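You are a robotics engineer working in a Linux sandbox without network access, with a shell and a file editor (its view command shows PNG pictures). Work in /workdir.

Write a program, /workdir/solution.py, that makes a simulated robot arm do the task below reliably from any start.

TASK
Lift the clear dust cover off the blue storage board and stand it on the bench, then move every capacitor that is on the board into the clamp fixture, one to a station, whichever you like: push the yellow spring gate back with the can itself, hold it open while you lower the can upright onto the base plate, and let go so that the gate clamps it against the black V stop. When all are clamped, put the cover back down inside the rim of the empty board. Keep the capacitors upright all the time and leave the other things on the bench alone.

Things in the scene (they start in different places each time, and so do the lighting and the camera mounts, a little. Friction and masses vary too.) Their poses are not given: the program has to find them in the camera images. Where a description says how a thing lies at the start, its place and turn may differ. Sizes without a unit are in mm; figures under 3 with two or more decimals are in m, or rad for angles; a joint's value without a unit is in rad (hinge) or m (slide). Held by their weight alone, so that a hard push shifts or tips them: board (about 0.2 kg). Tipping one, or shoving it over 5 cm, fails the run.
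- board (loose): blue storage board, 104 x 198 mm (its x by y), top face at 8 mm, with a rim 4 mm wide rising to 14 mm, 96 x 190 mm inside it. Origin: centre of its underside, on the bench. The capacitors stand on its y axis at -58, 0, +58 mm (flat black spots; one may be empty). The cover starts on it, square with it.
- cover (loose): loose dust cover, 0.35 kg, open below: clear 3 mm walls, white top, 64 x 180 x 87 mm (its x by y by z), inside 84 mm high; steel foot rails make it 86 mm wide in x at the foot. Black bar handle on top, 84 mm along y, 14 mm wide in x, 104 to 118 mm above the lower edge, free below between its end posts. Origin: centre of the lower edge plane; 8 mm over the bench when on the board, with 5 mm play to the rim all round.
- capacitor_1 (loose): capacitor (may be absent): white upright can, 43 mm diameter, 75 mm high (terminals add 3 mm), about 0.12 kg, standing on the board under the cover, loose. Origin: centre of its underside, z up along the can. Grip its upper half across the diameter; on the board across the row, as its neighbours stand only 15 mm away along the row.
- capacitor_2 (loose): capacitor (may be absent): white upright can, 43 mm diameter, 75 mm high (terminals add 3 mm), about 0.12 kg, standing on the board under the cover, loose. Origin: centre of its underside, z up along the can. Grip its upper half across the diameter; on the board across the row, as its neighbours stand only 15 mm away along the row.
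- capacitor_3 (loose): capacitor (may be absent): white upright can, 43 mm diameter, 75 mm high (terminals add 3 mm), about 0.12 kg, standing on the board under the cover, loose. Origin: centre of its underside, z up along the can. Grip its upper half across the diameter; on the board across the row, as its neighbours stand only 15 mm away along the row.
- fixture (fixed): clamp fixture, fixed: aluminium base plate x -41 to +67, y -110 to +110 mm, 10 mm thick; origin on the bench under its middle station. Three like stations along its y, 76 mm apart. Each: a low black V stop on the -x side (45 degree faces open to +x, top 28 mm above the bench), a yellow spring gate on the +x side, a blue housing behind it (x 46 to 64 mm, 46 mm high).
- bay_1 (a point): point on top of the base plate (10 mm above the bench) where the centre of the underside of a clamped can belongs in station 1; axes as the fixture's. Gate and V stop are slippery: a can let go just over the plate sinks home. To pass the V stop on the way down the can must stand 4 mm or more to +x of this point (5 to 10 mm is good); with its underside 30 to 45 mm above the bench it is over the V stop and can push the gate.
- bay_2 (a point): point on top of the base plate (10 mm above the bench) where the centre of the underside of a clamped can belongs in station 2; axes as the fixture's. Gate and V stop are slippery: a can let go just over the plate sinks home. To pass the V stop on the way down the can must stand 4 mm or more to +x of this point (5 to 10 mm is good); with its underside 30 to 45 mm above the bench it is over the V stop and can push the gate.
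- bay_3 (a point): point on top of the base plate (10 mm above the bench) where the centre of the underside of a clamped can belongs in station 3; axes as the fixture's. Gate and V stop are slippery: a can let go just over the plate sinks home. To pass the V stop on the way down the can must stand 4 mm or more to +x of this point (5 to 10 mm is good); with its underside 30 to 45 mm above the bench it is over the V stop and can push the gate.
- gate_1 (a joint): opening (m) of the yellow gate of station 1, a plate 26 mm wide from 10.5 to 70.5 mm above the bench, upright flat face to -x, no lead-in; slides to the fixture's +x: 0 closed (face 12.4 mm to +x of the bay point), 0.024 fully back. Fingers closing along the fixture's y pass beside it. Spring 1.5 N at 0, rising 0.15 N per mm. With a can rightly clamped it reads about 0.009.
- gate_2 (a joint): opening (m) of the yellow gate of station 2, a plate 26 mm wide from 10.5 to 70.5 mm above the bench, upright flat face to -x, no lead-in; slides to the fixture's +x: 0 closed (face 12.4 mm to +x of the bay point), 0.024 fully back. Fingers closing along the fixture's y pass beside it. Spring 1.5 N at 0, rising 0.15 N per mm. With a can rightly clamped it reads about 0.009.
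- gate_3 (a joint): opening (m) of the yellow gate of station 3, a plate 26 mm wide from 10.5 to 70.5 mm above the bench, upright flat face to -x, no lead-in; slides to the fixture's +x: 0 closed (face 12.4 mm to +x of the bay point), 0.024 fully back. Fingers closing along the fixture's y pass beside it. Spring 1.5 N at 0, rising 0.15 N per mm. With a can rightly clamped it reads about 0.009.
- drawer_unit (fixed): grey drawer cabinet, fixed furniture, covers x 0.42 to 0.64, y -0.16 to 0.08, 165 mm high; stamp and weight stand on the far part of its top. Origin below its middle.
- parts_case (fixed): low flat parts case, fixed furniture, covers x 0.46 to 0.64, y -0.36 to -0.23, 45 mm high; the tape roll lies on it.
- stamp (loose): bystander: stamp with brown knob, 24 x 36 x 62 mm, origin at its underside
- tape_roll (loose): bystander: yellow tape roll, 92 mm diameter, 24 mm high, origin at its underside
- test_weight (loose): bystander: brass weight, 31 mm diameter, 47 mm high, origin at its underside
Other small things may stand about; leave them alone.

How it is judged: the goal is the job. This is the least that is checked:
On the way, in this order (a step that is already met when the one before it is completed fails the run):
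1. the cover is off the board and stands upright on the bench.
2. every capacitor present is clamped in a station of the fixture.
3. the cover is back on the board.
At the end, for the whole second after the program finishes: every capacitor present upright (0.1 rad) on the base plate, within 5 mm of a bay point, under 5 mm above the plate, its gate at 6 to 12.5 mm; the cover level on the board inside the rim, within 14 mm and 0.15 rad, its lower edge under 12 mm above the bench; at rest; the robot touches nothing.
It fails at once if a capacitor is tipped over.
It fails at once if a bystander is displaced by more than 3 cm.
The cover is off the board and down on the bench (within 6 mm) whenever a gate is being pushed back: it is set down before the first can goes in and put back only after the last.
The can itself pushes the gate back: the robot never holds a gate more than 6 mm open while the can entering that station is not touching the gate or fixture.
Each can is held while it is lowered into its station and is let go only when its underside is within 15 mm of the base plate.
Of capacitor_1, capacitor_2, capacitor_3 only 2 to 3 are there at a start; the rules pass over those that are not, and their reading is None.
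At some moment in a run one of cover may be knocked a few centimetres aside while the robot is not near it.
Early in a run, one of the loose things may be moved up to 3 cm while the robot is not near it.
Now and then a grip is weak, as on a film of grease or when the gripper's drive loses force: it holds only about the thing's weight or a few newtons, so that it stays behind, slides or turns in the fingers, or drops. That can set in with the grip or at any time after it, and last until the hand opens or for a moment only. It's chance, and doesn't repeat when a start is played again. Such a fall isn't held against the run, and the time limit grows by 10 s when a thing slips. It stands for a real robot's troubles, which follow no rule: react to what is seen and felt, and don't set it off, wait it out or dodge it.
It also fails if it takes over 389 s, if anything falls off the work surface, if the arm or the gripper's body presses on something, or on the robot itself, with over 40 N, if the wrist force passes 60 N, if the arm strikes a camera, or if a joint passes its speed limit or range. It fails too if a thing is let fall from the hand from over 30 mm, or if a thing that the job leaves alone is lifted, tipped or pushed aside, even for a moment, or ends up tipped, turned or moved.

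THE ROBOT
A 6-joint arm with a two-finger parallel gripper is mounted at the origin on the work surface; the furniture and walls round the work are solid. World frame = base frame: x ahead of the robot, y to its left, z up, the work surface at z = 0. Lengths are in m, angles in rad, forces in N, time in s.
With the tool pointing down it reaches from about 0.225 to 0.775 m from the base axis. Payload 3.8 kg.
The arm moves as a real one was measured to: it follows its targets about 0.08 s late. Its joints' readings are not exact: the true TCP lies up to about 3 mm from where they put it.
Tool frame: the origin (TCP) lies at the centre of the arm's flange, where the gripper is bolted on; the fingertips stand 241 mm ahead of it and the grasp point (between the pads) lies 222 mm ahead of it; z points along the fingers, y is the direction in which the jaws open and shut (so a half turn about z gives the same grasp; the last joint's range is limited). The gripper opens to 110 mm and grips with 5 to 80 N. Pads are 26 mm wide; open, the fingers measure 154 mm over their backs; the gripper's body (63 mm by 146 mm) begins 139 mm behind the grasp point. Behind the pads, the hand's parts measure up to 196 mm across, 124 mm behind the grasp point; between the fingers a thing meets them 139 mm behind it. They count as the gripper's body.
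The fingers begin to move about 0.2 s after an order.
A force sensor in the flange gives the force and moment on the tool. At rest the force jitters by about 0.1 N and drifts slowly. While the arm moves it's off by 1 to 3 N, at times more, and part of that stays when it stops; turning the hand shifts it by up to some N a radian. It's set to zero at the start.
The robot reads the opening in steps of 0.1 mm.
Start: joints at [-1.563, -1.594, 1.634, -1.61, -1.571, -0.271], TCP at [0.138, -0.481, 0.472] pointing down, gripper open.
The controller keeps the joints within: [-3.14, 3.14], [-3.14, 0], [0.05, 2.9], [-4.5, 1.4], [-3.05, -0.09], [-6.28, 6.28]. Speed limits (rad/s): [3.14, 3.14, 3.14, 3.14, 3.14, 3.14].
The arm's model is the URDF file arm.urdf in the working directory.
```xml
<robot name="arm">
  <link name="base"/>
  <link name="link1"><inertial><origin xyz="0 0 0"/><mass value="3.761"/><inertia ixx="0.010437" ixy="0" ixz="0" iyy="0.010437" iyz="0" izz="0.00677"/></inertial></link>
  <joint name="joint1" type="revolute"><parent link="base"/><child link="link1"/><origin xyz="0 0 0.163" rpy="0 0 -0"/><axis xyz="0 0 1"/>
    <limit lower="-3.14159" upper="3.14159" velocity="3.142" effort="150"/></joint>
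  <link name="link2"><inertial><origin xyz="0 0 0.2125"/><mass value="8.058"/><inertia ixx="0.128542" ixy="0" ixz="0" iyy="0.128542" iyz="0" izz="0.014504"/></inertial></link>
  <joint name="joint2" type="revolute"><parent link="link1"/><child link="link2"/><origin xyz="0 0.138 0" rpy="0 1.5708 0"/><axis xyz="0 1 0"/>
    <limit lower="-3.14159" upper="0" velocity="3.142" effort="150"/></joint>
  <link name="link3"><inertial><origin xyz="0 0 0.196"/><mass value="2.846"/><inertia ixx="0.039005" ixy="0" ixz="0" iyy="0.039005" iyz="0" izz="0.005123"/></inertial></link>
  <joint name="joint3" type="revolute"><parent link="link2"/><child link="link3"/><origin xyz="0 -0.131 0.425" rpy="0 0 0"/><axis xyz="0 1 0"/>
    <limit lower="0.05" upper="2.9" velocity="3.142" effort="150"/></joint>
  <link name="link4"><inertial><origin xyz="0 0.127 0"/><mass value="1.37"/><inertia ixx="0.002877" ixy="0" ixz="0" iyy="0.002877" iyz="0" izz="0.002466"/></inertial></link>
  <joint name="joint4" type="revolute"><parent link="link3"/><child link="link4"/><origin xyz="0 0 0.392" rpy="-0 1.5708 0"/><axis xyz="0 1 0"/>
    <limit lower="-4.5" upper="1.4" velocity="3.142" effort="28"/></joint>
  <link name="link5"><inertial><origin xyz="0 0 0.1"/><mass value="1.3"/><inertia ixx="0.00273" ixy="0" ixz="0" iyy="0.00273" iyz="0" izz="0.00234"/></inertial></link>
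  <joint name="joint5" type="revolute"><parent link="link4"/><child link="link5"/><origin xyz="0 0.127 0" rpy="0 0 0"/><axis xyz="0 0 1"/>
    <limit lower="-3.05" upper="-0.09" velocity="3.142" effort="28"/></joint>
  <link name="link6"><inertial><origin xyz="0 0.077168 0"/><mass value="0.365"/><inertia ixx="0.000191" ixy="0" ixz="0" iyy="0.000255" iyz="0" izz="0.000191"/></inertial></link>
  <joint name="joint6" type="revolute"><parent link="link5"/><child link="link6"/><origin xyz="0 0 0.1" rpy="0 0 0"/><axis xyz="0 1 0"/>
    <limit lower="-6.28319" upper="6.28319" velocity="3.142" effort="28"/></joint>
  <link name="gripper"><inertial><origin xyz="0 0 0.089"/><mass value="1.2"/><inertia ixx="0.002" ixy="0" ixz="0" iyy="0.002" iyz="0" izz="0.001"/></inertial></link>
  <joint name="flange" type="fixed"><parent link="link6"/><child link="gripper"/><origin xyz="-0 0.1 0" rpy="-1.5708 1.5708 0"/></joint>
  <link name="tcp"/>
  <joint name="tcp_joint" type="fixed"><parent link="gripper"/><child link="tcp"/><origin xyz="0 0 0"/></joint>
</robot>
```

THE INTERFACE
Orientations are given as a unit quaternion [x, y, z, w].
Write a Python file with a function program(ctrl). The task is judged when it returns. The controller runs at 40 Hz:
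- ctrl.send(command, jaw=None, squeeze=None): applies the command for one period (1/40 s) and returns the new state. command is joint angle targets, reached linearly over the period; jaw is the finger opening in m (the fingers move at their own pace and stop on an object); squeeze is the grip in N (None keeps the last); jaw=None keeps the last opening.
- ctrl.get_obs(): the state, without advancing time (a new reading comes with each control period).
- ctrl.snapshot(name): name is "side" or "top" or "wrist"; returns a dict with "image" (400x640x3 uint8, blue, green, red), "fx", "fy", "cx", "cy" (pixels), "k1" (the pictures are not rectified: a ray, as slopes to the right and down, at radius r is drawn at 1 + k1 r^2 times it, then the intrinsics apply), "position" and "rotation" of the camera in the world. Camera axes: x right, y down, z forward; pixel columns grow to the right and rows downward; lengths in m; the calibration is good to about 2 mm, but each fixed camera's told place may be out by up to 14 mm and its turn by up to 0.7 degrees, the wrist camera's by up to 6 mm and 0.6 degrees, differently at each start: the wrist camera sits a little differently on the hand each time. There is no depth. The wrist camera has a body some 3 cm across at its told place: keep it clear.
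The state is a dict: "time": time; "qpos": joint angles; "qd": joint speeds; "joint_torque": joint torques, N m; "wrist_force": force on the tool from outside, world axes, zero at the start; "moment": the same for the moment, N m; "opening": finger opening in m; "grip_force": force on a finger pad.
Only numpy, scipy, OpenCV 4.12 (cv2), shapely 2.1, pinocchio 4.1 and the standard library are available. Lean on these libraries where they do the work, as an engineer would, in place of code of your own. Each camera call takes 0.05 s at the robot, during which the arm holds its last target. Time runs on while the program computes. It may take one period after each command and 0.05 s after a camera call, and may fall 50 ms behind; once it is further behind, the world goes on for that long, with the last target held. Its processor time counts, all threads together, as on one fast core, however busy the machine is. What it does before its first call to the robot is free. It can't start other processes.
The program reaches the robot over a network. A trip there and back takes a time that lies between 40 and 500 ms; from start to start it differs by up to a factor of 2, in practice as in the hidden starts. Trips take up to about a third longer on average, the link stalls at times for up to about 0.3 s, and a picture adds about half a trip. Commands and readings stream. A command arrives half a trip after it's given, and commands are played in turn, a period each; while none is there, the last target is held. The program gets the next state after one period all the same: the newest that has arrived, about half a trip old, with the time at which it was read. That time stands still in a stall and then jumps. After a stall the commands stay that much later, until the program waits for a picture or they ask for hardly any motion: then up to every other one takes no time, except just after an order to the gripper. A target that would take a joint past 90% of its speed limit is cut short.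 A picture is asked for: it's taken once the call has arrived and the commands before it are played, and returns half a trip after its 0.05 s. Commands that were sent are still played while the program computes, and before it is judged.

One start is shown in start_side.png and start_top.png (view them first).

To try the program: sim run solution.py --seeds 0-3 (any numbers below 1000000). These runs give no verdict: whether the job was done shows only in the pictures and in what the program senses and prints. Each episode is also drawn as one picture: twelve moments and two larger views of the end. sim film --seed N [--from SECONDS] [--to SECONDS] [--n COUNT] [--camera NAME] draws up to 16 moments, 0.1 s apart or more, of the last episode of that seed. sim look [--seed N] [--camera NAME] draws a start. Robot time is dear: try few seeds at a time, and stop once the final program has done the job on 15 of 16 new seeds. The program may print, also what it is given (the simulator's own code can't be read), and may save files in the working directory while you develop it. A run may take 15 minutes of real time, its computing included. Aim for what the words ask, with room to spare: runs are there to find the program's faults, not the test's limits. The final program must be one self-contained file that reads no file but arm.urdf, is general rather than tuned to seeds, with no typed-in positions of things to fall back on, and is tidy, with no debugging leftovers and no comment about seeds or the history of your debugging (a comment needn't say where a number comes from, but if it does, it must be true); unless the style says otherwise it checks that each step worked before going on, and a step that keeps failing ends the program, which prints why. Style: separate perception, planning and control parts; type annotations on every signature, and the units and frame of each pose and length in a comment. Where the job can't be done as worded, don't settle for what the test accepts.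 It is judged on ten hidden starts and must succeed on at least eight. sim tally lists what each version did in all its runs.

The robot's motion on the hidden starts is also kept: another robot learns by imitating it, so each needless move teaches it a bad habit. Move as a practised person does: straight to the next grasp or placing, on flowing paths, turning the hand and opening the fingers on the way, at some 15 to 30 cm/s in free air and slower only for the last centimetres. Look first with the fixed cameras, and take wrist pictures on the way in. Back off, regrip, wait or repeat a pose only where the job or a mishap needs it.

```bash
cd /workdir; ls -la; sim --help; nproc; python3 -V
```

View /workdir/start_side.png

View /workdir/start_top.png

```text
total 636
drwxr-xr-x  3 agent agent   4096 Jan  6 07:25 .
drwxr-xr-x 23 root  root    4096 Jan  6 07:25 ..
-rw-r--r--  1 agent agent   2848 Jan  1  1970 arm.urdf
drwxr-xr-x  2 agent agent   4096 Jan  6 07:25 pics
-rw-r--r--  1 agent agent 298984 Jan  1  1970 start_side.png
-rw-r--r--  1 agent agent 335403 Jan  1  1970 start_top.png
usage: sim [-h] {run,look,film,tally} ...

positional arguments:
  {run,look,film,tally}

options:
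  -h, --help            show this help message and exit
4
Python 3.13.15
```

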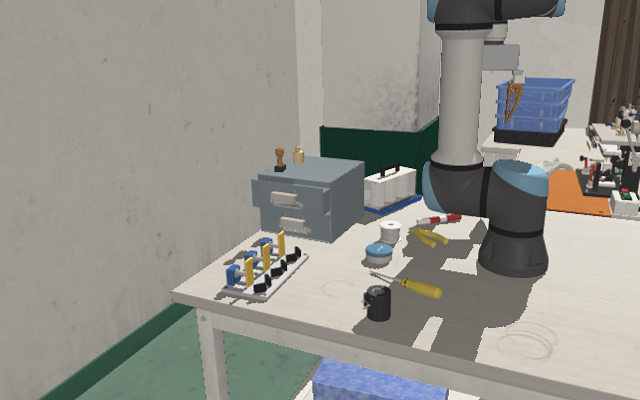

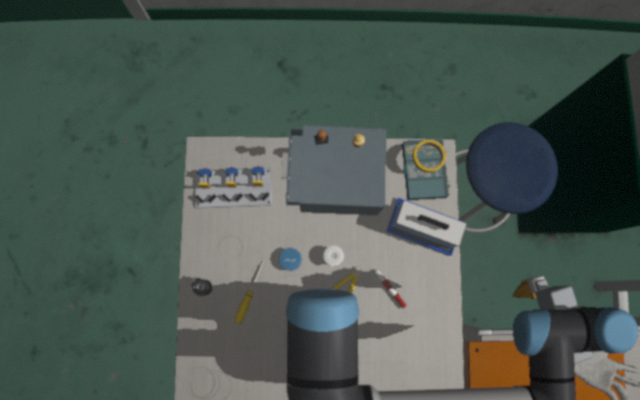

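```bash
cd /workdir; sim run --help; sim look --help; sim film --help; sim tally; ls pics; cat arm.urdf | head -5; for s in 0 1 2 3 4 5; do sim look --seed $s; done; ls pics
```

```text
usage: sim run [-h] [--seeds SEEDS] [--film] program

positional arguments:
  program

options:
  -h, --help     show this help message and exit
  --seeds SEEDS
  --film
usage: sim look [-h] [--seed SEED] [--camera CAMERA]

options:
  -h, --help       show this help message and exit
  --seed SEED
  --camera CAMERA
usage: sim film [-h] [--seed SEED] [--from START] [--to STOP] [--n N]
                [--camera CAMERA]

options:
  -h, --help       show this help message and exit
  --seed SEED
  --from START
  --to STOP
  --n N
  --camera CAMERA
no runs yet
<robot name="arm">
  <link name="base"/>
  <link name="link1"><inertial><origin xyz="0 0 0"/><mass value="3.761"/><inertia ixx="0.010437" ixy="0" ixz="0" iyy="0.010437" iyz="0" izz="0.00677"/></inertial></link>
  <joint name="joint1" type="revolute"><parent link="base"/><child link="link1"/><origin xyz="0 0 0.163" rpy="0 0 -0"/><axis xyz="0 0 1"/>
    <limit lower="-3.14159" upper="3.14159" velocity="3.142" effort="150"/></joint>
picture: /workdir/pics/look_1.png
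picture: /workdir/pics/look_2.png
picture: /workdir/pics/look_3.png
picture: /workdir/pics/look_4.png
picture: /workdir/pics/look_5.png
picture: /workdir/pics/look_6.png
look_1.png
look_2.png
look_3.png
look_4.png
look_5.png
look_6.png
```

View /workdir/pics/look_1.png

```bash
cd /workdir; python3 -c "
import cv2
print(cv2.imread('pics/look_1.png').shape)
import pinocchio, scipy, shapely; print(scipy.__version__)
import matplotlib"
```

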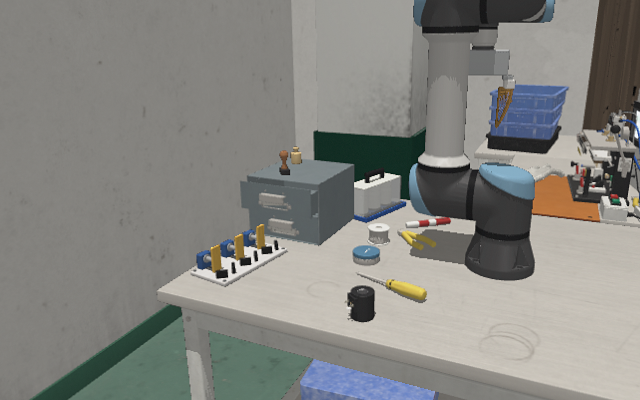

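```text
(400, 640, 3)
1.16.1
Traceback (most recent call last):
  File "<string>", line 5, in <module>
    import matplotlib
ModuleNotFoundError: No module named 'matplotlib'
```

```bash
cd /workdir; for s in 0 1 2 3 4 5 6 7 8 9 10 11; do sim look --seed $s --camera top; done; sim look --seed 0 --camera wrist; python3 -c "
import cv2,numpy as np
ims=[cv2.resize(cv2.imread(f'pics/look_{i}.png')[90:400,140:520],None,fx=1.3,fy=1.3,interpolation=cv2.INTER_CUBIC) for i in range(7,19)]
cv2.imwrite('m.png',np.vstack([np.hstack(ims[i:i+4]) for i in (0,4,8)]))"
```

View /workdir/m.png

View /workdir/pics/look_19.png

```text
picture: /workdir/pics/look_7.png
picture: /workdir/pics/look_8.png
picture: /workdir/pics/look_9.png
picture: /workdir/pics/look_10.png
picture: /workdir/pics/look_11.png
picture: /workdir/pics/look_12.png
picture: /workdir/pics/look_13.png
picture: /workdir/pics/look_14.png
picture: /workdir/pics/look_15.png
picture: /workdir/pics/look_16.png
picture: /workdir/pics/look_17.png
picture: /workdir/pics/look_18.png
picture: /workdir/pics/look_19.png
```

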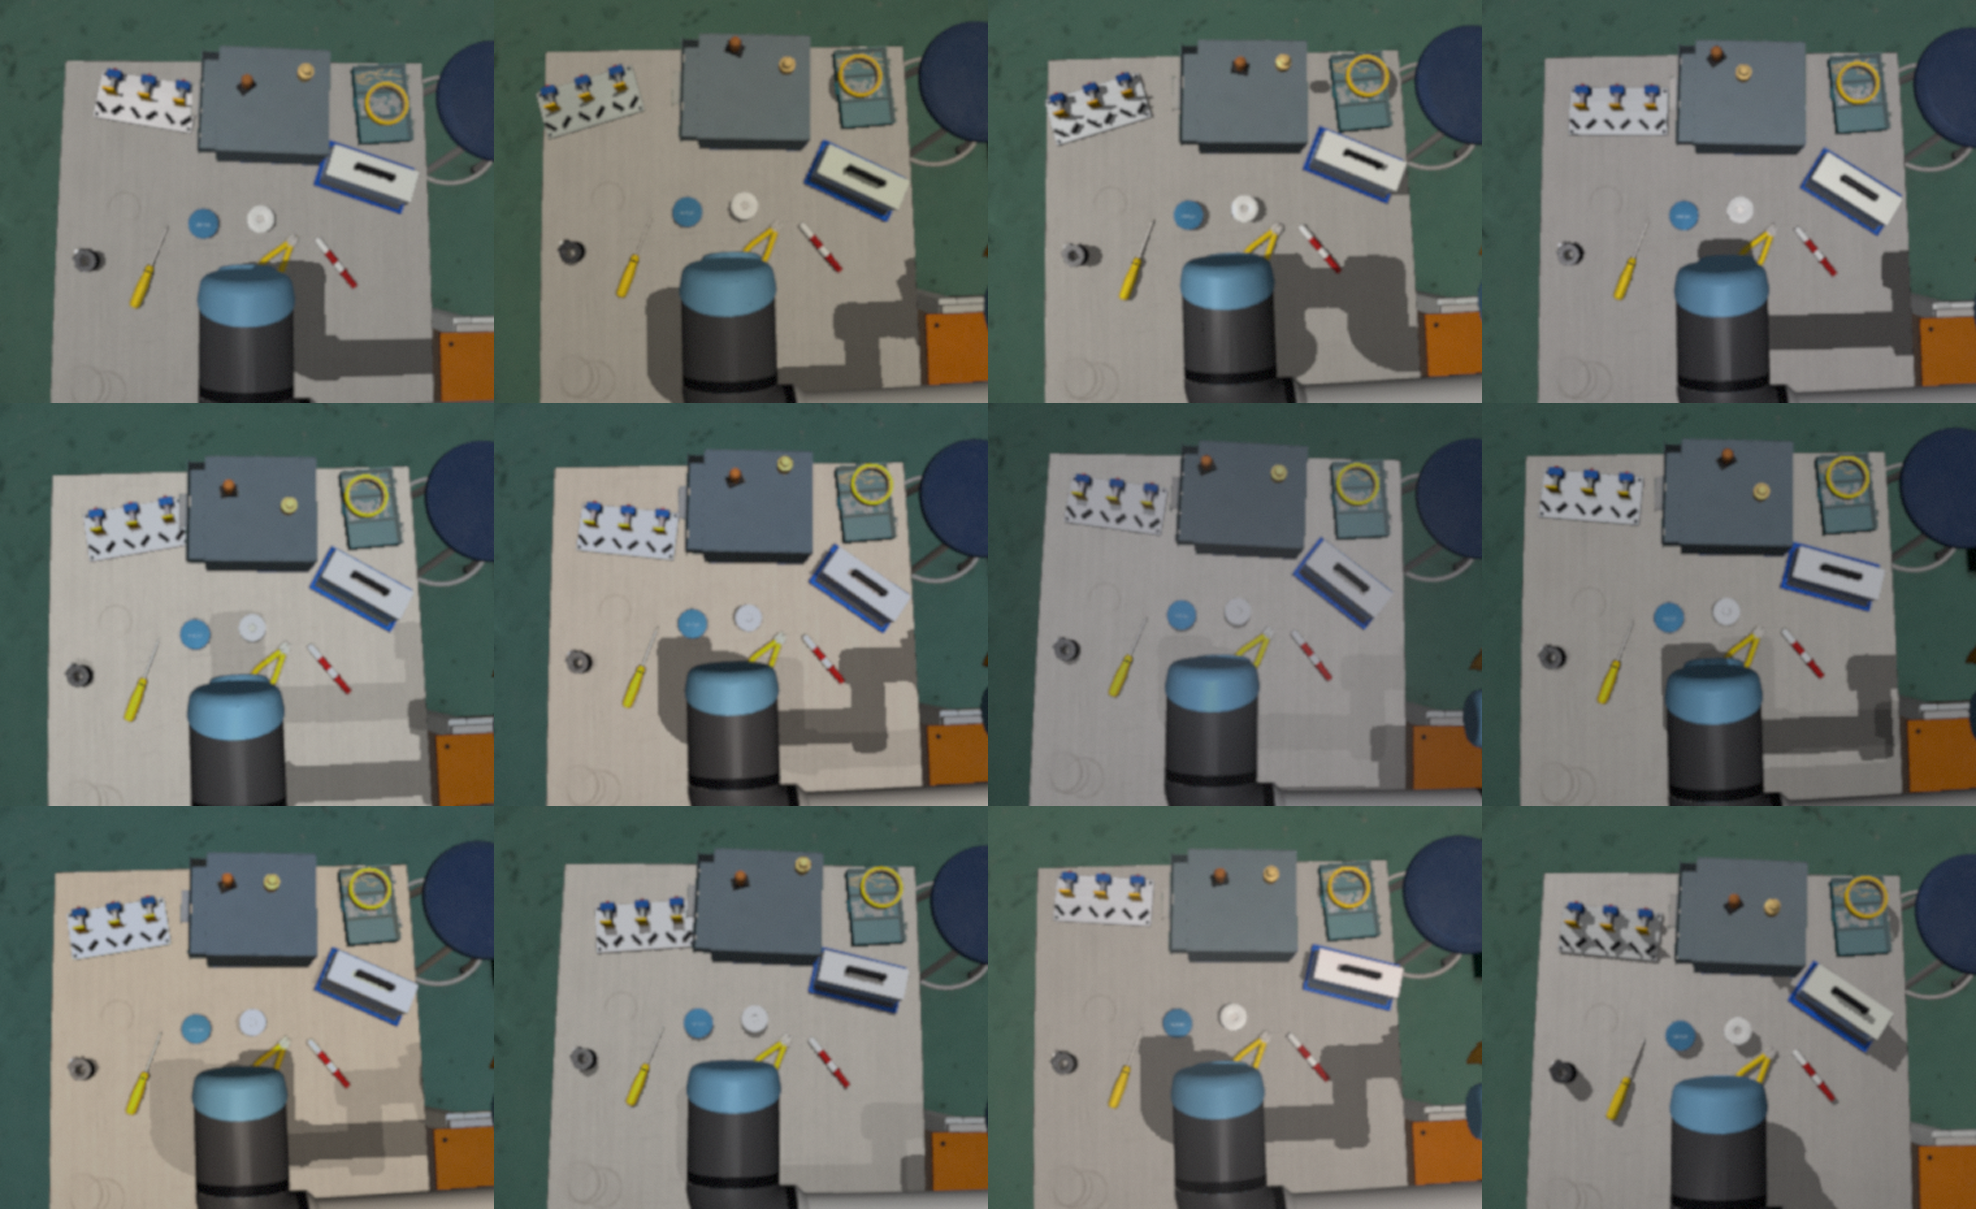

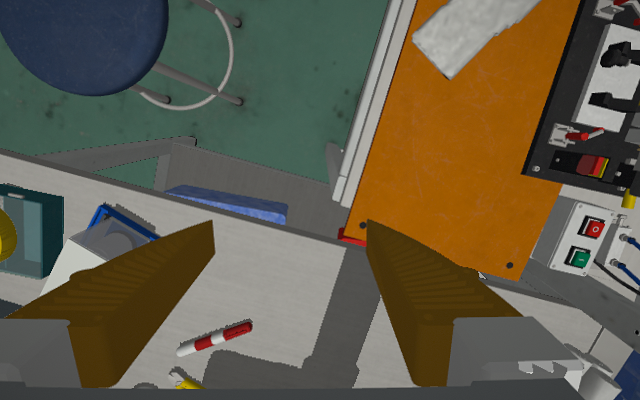

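```bash
cd /workdir; mkdir -p d; cat > cap0.py <<'E'
import numpy as np, pickle, time, os
def program(ctrl):
    o=ctrl.get_obs(); print(o)
    S={}
    for n in ("top","side","wrist"):
        s=ctrl.snapshot(n); S[n]=s
        print(n,{k:v for k,v in s.items() if k!='image'}, ctrl.get_obs()['time'])
    S['obs']=o
    k=len([f for f in os.listdir('d') if f.startswith('s0_')])
    pickle.dump(S,open(f'd/s0_{k}.pkl','wb'))
    q=np.array(o['qpos'])
    for i in range(20):
        o=ctrl.send(q); print(round(o['time'],3),end=' ')
    print([a for a in dir(ctrl) if not a.startswith('_')])
E
sim run cap0.py --seeds 0-1; ls d pics
```

```text
seed 0: ran (4.33 s)
  peaks (forces smoothed over 0.04 s; joint_speed as a share of its limit): {'wrist_N': 0.03, 'joint_speed': 0.0}
  printed:
    {'time': 0.0, 'qpos': array([-1.563324, -1.594308,  1.633848, -1.610292, -1.5708  , -0.271368]), 'qd': array([ 0.00037078, -0.00058697, -0.00290325, -0.00010887, -0.0020871 ,
           -0.00018827]), 'joint_torque': array([ 4.71726377e-02, -2.32547934e+01, -2.45441672e+01, -2.86538662e+00,
            2.24759781e-03,  2.30981470e-02]), 'wrist_force': array([0., 0., 0.]), 'moment': array([-6.01590081e-05, -8.46456464e-04,  5.12030318e-04]), 'grip_force': 0.0, 'opening': 0.11046}
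    top {'fx': 505.48618386126924, 'fy': 505.48618386126924, 'cx': 319.0723703487114, 'cy': 192.09724502894397, 'k1': -0.10753159393246771, 'position': array([0.24171675, 0.03028878, 1.41574551]), 'rotation': array([-0.70330812,  0.70538304, -0.06309525,  0.06173691])} 0.5083
    side {'fx': 518.3147712673049, 'fy': 518.3147712673049, 'cx': 319.7453893442075, 'cy': 190.84435389522616, 'k1': -0.011187656997101803, 'position': array([-0.09071627,  1.15239086,  0.5108457 ]), 'rotation': array([-0.17159616,  0.78875111, -0.57531508,  0.13205681])} 1.2917
    wrist {'fx': 321.5334683931468, 'fy': 321.5334683931468, 'cx': 319.93031694843336, 'cy': 197.0920392699024, 'k1': -0.026208542174670654, 'position': array([ 0.13675603, -0.56219476,  0.45194148]), 'rotation': array([-0.13780864,  0.98323344,  0.11824625, -0.01669137])} 1.9833
    2.008 2.033 2.092 2.117 2.15 2.175 2.2 2.233 2.258 2.283 2.308 2.317 2.317 2.333 2.358 2.383 2.433 2.458 2.483 2.525 ['Unreachable', 'get_obs', 'send', 'snapshot']
seed 1: ran (3.3 s)
  peaks (forces smoothed over 0.04 s; joint_speed as a share of its limit): {'wrist_N': 0.02, 'joint_speed': 0.0}
  printed:
    {'time': 0.0, 'qpos': array([-1.5633  , -1.594284,  1.6338  , -1.610316, -1.570788, -0.271284]), 'qd': array([-0.00098002,  0.00036524, -0.00261515,  0.00062281,  0.00167175,
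            0.00151613]), 'joint_torque': array([  0.05966172, -23.33031485, -24.51566275,  -2.85683373,
             0.0658892 ,   0.05369299]), 'wrist_force': array([0., 0., 0.]), 'moment': array([0.00981091, 0.00654023, 0.00369686]), 'grip_force': 0.0, 'opening': 0.11046}
    top {'fx': 505.48618386126924, 'fy': 505.48618386126924, 'cx': 319.0723703487114, 'cy': 192.09724502894397, 'k1': -0.10753159393246771, 'position': array([0.23159877, 0.02261806, 1.4049098 ]), 'rotation': array([-0.69833729,  0.71167969, -0.05400419,  0.05404254])} 0.3083
    side {'fx': 518.3147712673049, 'fy': 518.3147712673049, 'cx': 319.7453893442075, 'cy': 190.84435389522616, 'k1': -0.011187656997101803, 'position': array([-0.07291078,  1.15655086,  0.53500967]), 'rotation': array([-0.16641628,  0.79496136, -0.57044522,  0.122206  ])} 0.7833
    wrist {'fx': 321.5334683931468, 'fy': 321.5334683931468, 'cx': 319.93031694843336, 'cy': 197.0920392699024, 'k1': -0.026208542174670654, 'position': array([ 0.13675875, -0.56219431,  0.45194138]), 'rotation': array([-0.13780867,  0.98323344,  0.11824622, -0.01669135])} 1.2333
    1.258 1.267 1.292 1.317 1.367 1.392 1.417 1.425 1.45 1.467 1.5 1.525 1.567 1.592 1.617 1.642 1.667 1.692 1.692 1.717 ['Unreachable', 'get_obs', 'send', 'snapshot']
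seed 0 drawn, picture: /workdir/pics/film_2_0.png
seed 1 drawn, picture: /workdir/pics/film_2_1.png
2 run
d:
s0_0.pkl
s0_1.pkl

pics:
film_2_0.png
film_2_1.png
look_1.png
look_10.png
look_11.png
look_12.png
look_13.png
look_14.png
look_15.png
look_16.png
look_17.png
look_18.png
look_19.png
look_2.png
look_3.png
look_4.png
look_5.png
look_6.png
look_7.png
look_8.png
look_9.png
```

```bash
cd /workdir; cat > u.py <<'E'
import numpy as np, cv2, pickle
from scipy.spatial.transform import Rotation as Rot
def proj(s,P):
    R=Rot.from_quat(s['rotation']).as_matrix(); c=(np.asarray(P)-s['position'])@R
    u=c[...,:2]/c[...,2:]; u=u*(1+s['k1']*(u**2).sum(-1,keepdims=True))
    return u*[s['fx'],s['fy']]+[s['cx'],s['cy']]
def ortho(s,z=0,x=(-.3,.7),y=(-.5,.55),res=.001):
    X,Y=np.meshgrid(np.arange(x[1],x[0],-res),np.arange(y[1],y[0],-res),indexing='ij')
    uv=proj(s,np.dstack([X,Y,X*0+z])).astype(np.float32)
    im=cv2.remap(s['image'],uv[...,0],uv[...,1],cv2.INTER_CUBIC)
    for a in np.arange(-1,1,.1):
        r=int(round((x[1]-a)/res));c=int(round((y[1]-a)/res))
        cv2.line(im,(0,r),(im.shape[1],r),(0,255,255),1);cv2.putText(im,f'{a:.1f}',(0,r),0,.4,(0,0,255))
        cv2.line(im,(c,0),(c,im.shape[0]),(0,255,255),1);cv2.putText(im,f'{a:.1f}',(c,12),0,.4,(0,0,255))
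    return im
E
python3 -c "
from u import *
S=pickle.load(open('d/s0_0.pkl','rb'))
cv2.imwrite('m.png',np.hstack([ortho(S['top']),ortho(S['side'])]))"
```

View /workdir/m.png

View /workdir/pics/film_2_0.png

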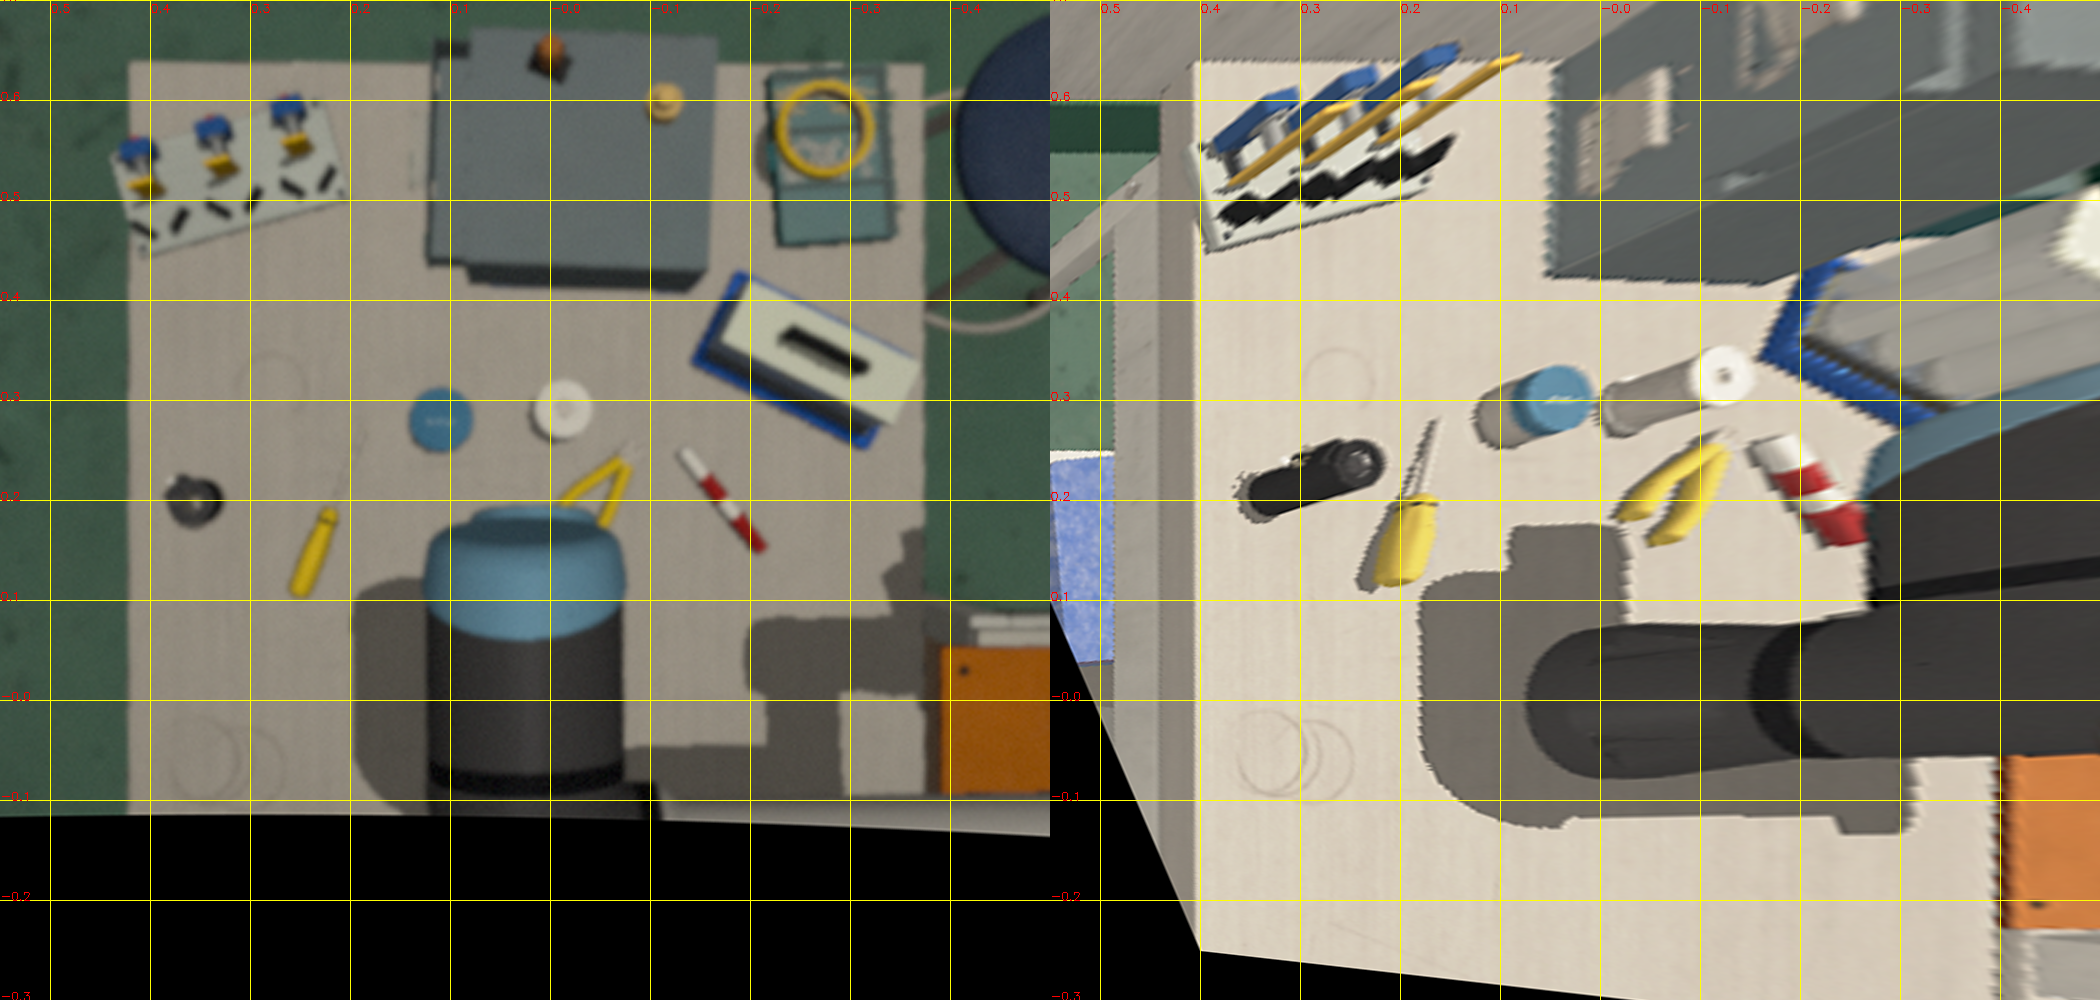

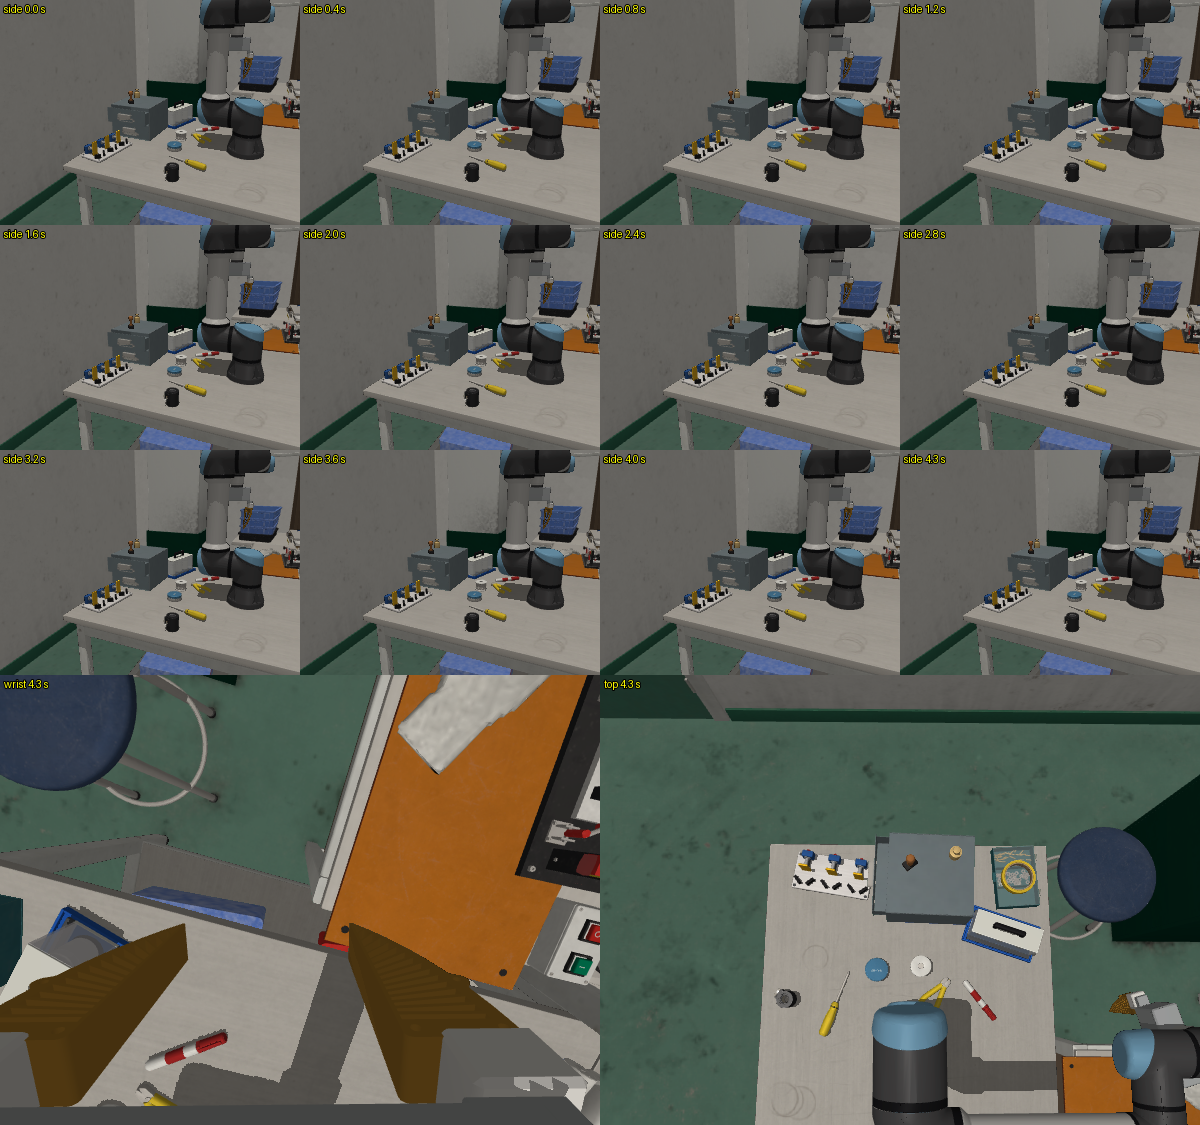

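```bash
cd /workdir; cat > k.py <<'E'
from u import *
import pinocchio as pin
m=pin.buildModelFromUrdf('arm.urdf'); d=m.createData(); f=m.getFrameId('tcp')
for k in (0,1):
    S=pickle.load(open(f'd/s0_{k}.pkl','rb'))
    pin.framesForwardKinematics(m,d,S['obs']['qpos']); T=d.oMf[f]
    print(T)
    s=S['wrist']; print(T.rotation.T@(s['position']-T.translation)); print(T.rotation.T@Rot.from_quat(s['rotation']).as_matrix())
cv2.imwrite('m.png',np.vstack([cv2.resize(pickle.load(open(f'd/s0_{k}.pkl','rb'))['wrist']['image'][180:],None,fx=3,fy=3,interpolation=cv2.INTER_CUBIC) for k in (0,1)]))
E
python3 k.py
```

View /workdir/m.png

```text
  R =
   -0.27518    0.961393 1.18304e-05
   0.961393     0.27518 4.74631e-06
1.30758e-06 1.26798e-05          -1
  p =  0.137608 -0.480696  0.472395

[-0.07811843 -0.02324359  0.02045299]
[[ 2.45648861e-04  9.71478755e-01  2.37126480e-01]
 [-9.99999940e-01  2.96730332e-04 -1.79728420e-04]
 [-2.44964961e-04 -2.37126421e-01  9.71478770e-01]]
  R =
   -0.275237     0.961376 -5.27886e-07
    0.961376     0.275237  5.26553e-05
 5.07669e-05  1.39852e-05           -1
  p =  0.137595 -0.480684   0.47238

[-0.07813287 -0.023242    0.02043455]
[[ 3.05711113e-04  9.71490445e-01  2.37078516e-01]
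 [-9.99999923e-01  3.55382209e-04 -1.66777366e-04]
 [-2.46276104e-04 -2.37078447e-01  9.71490478e-01]]
```

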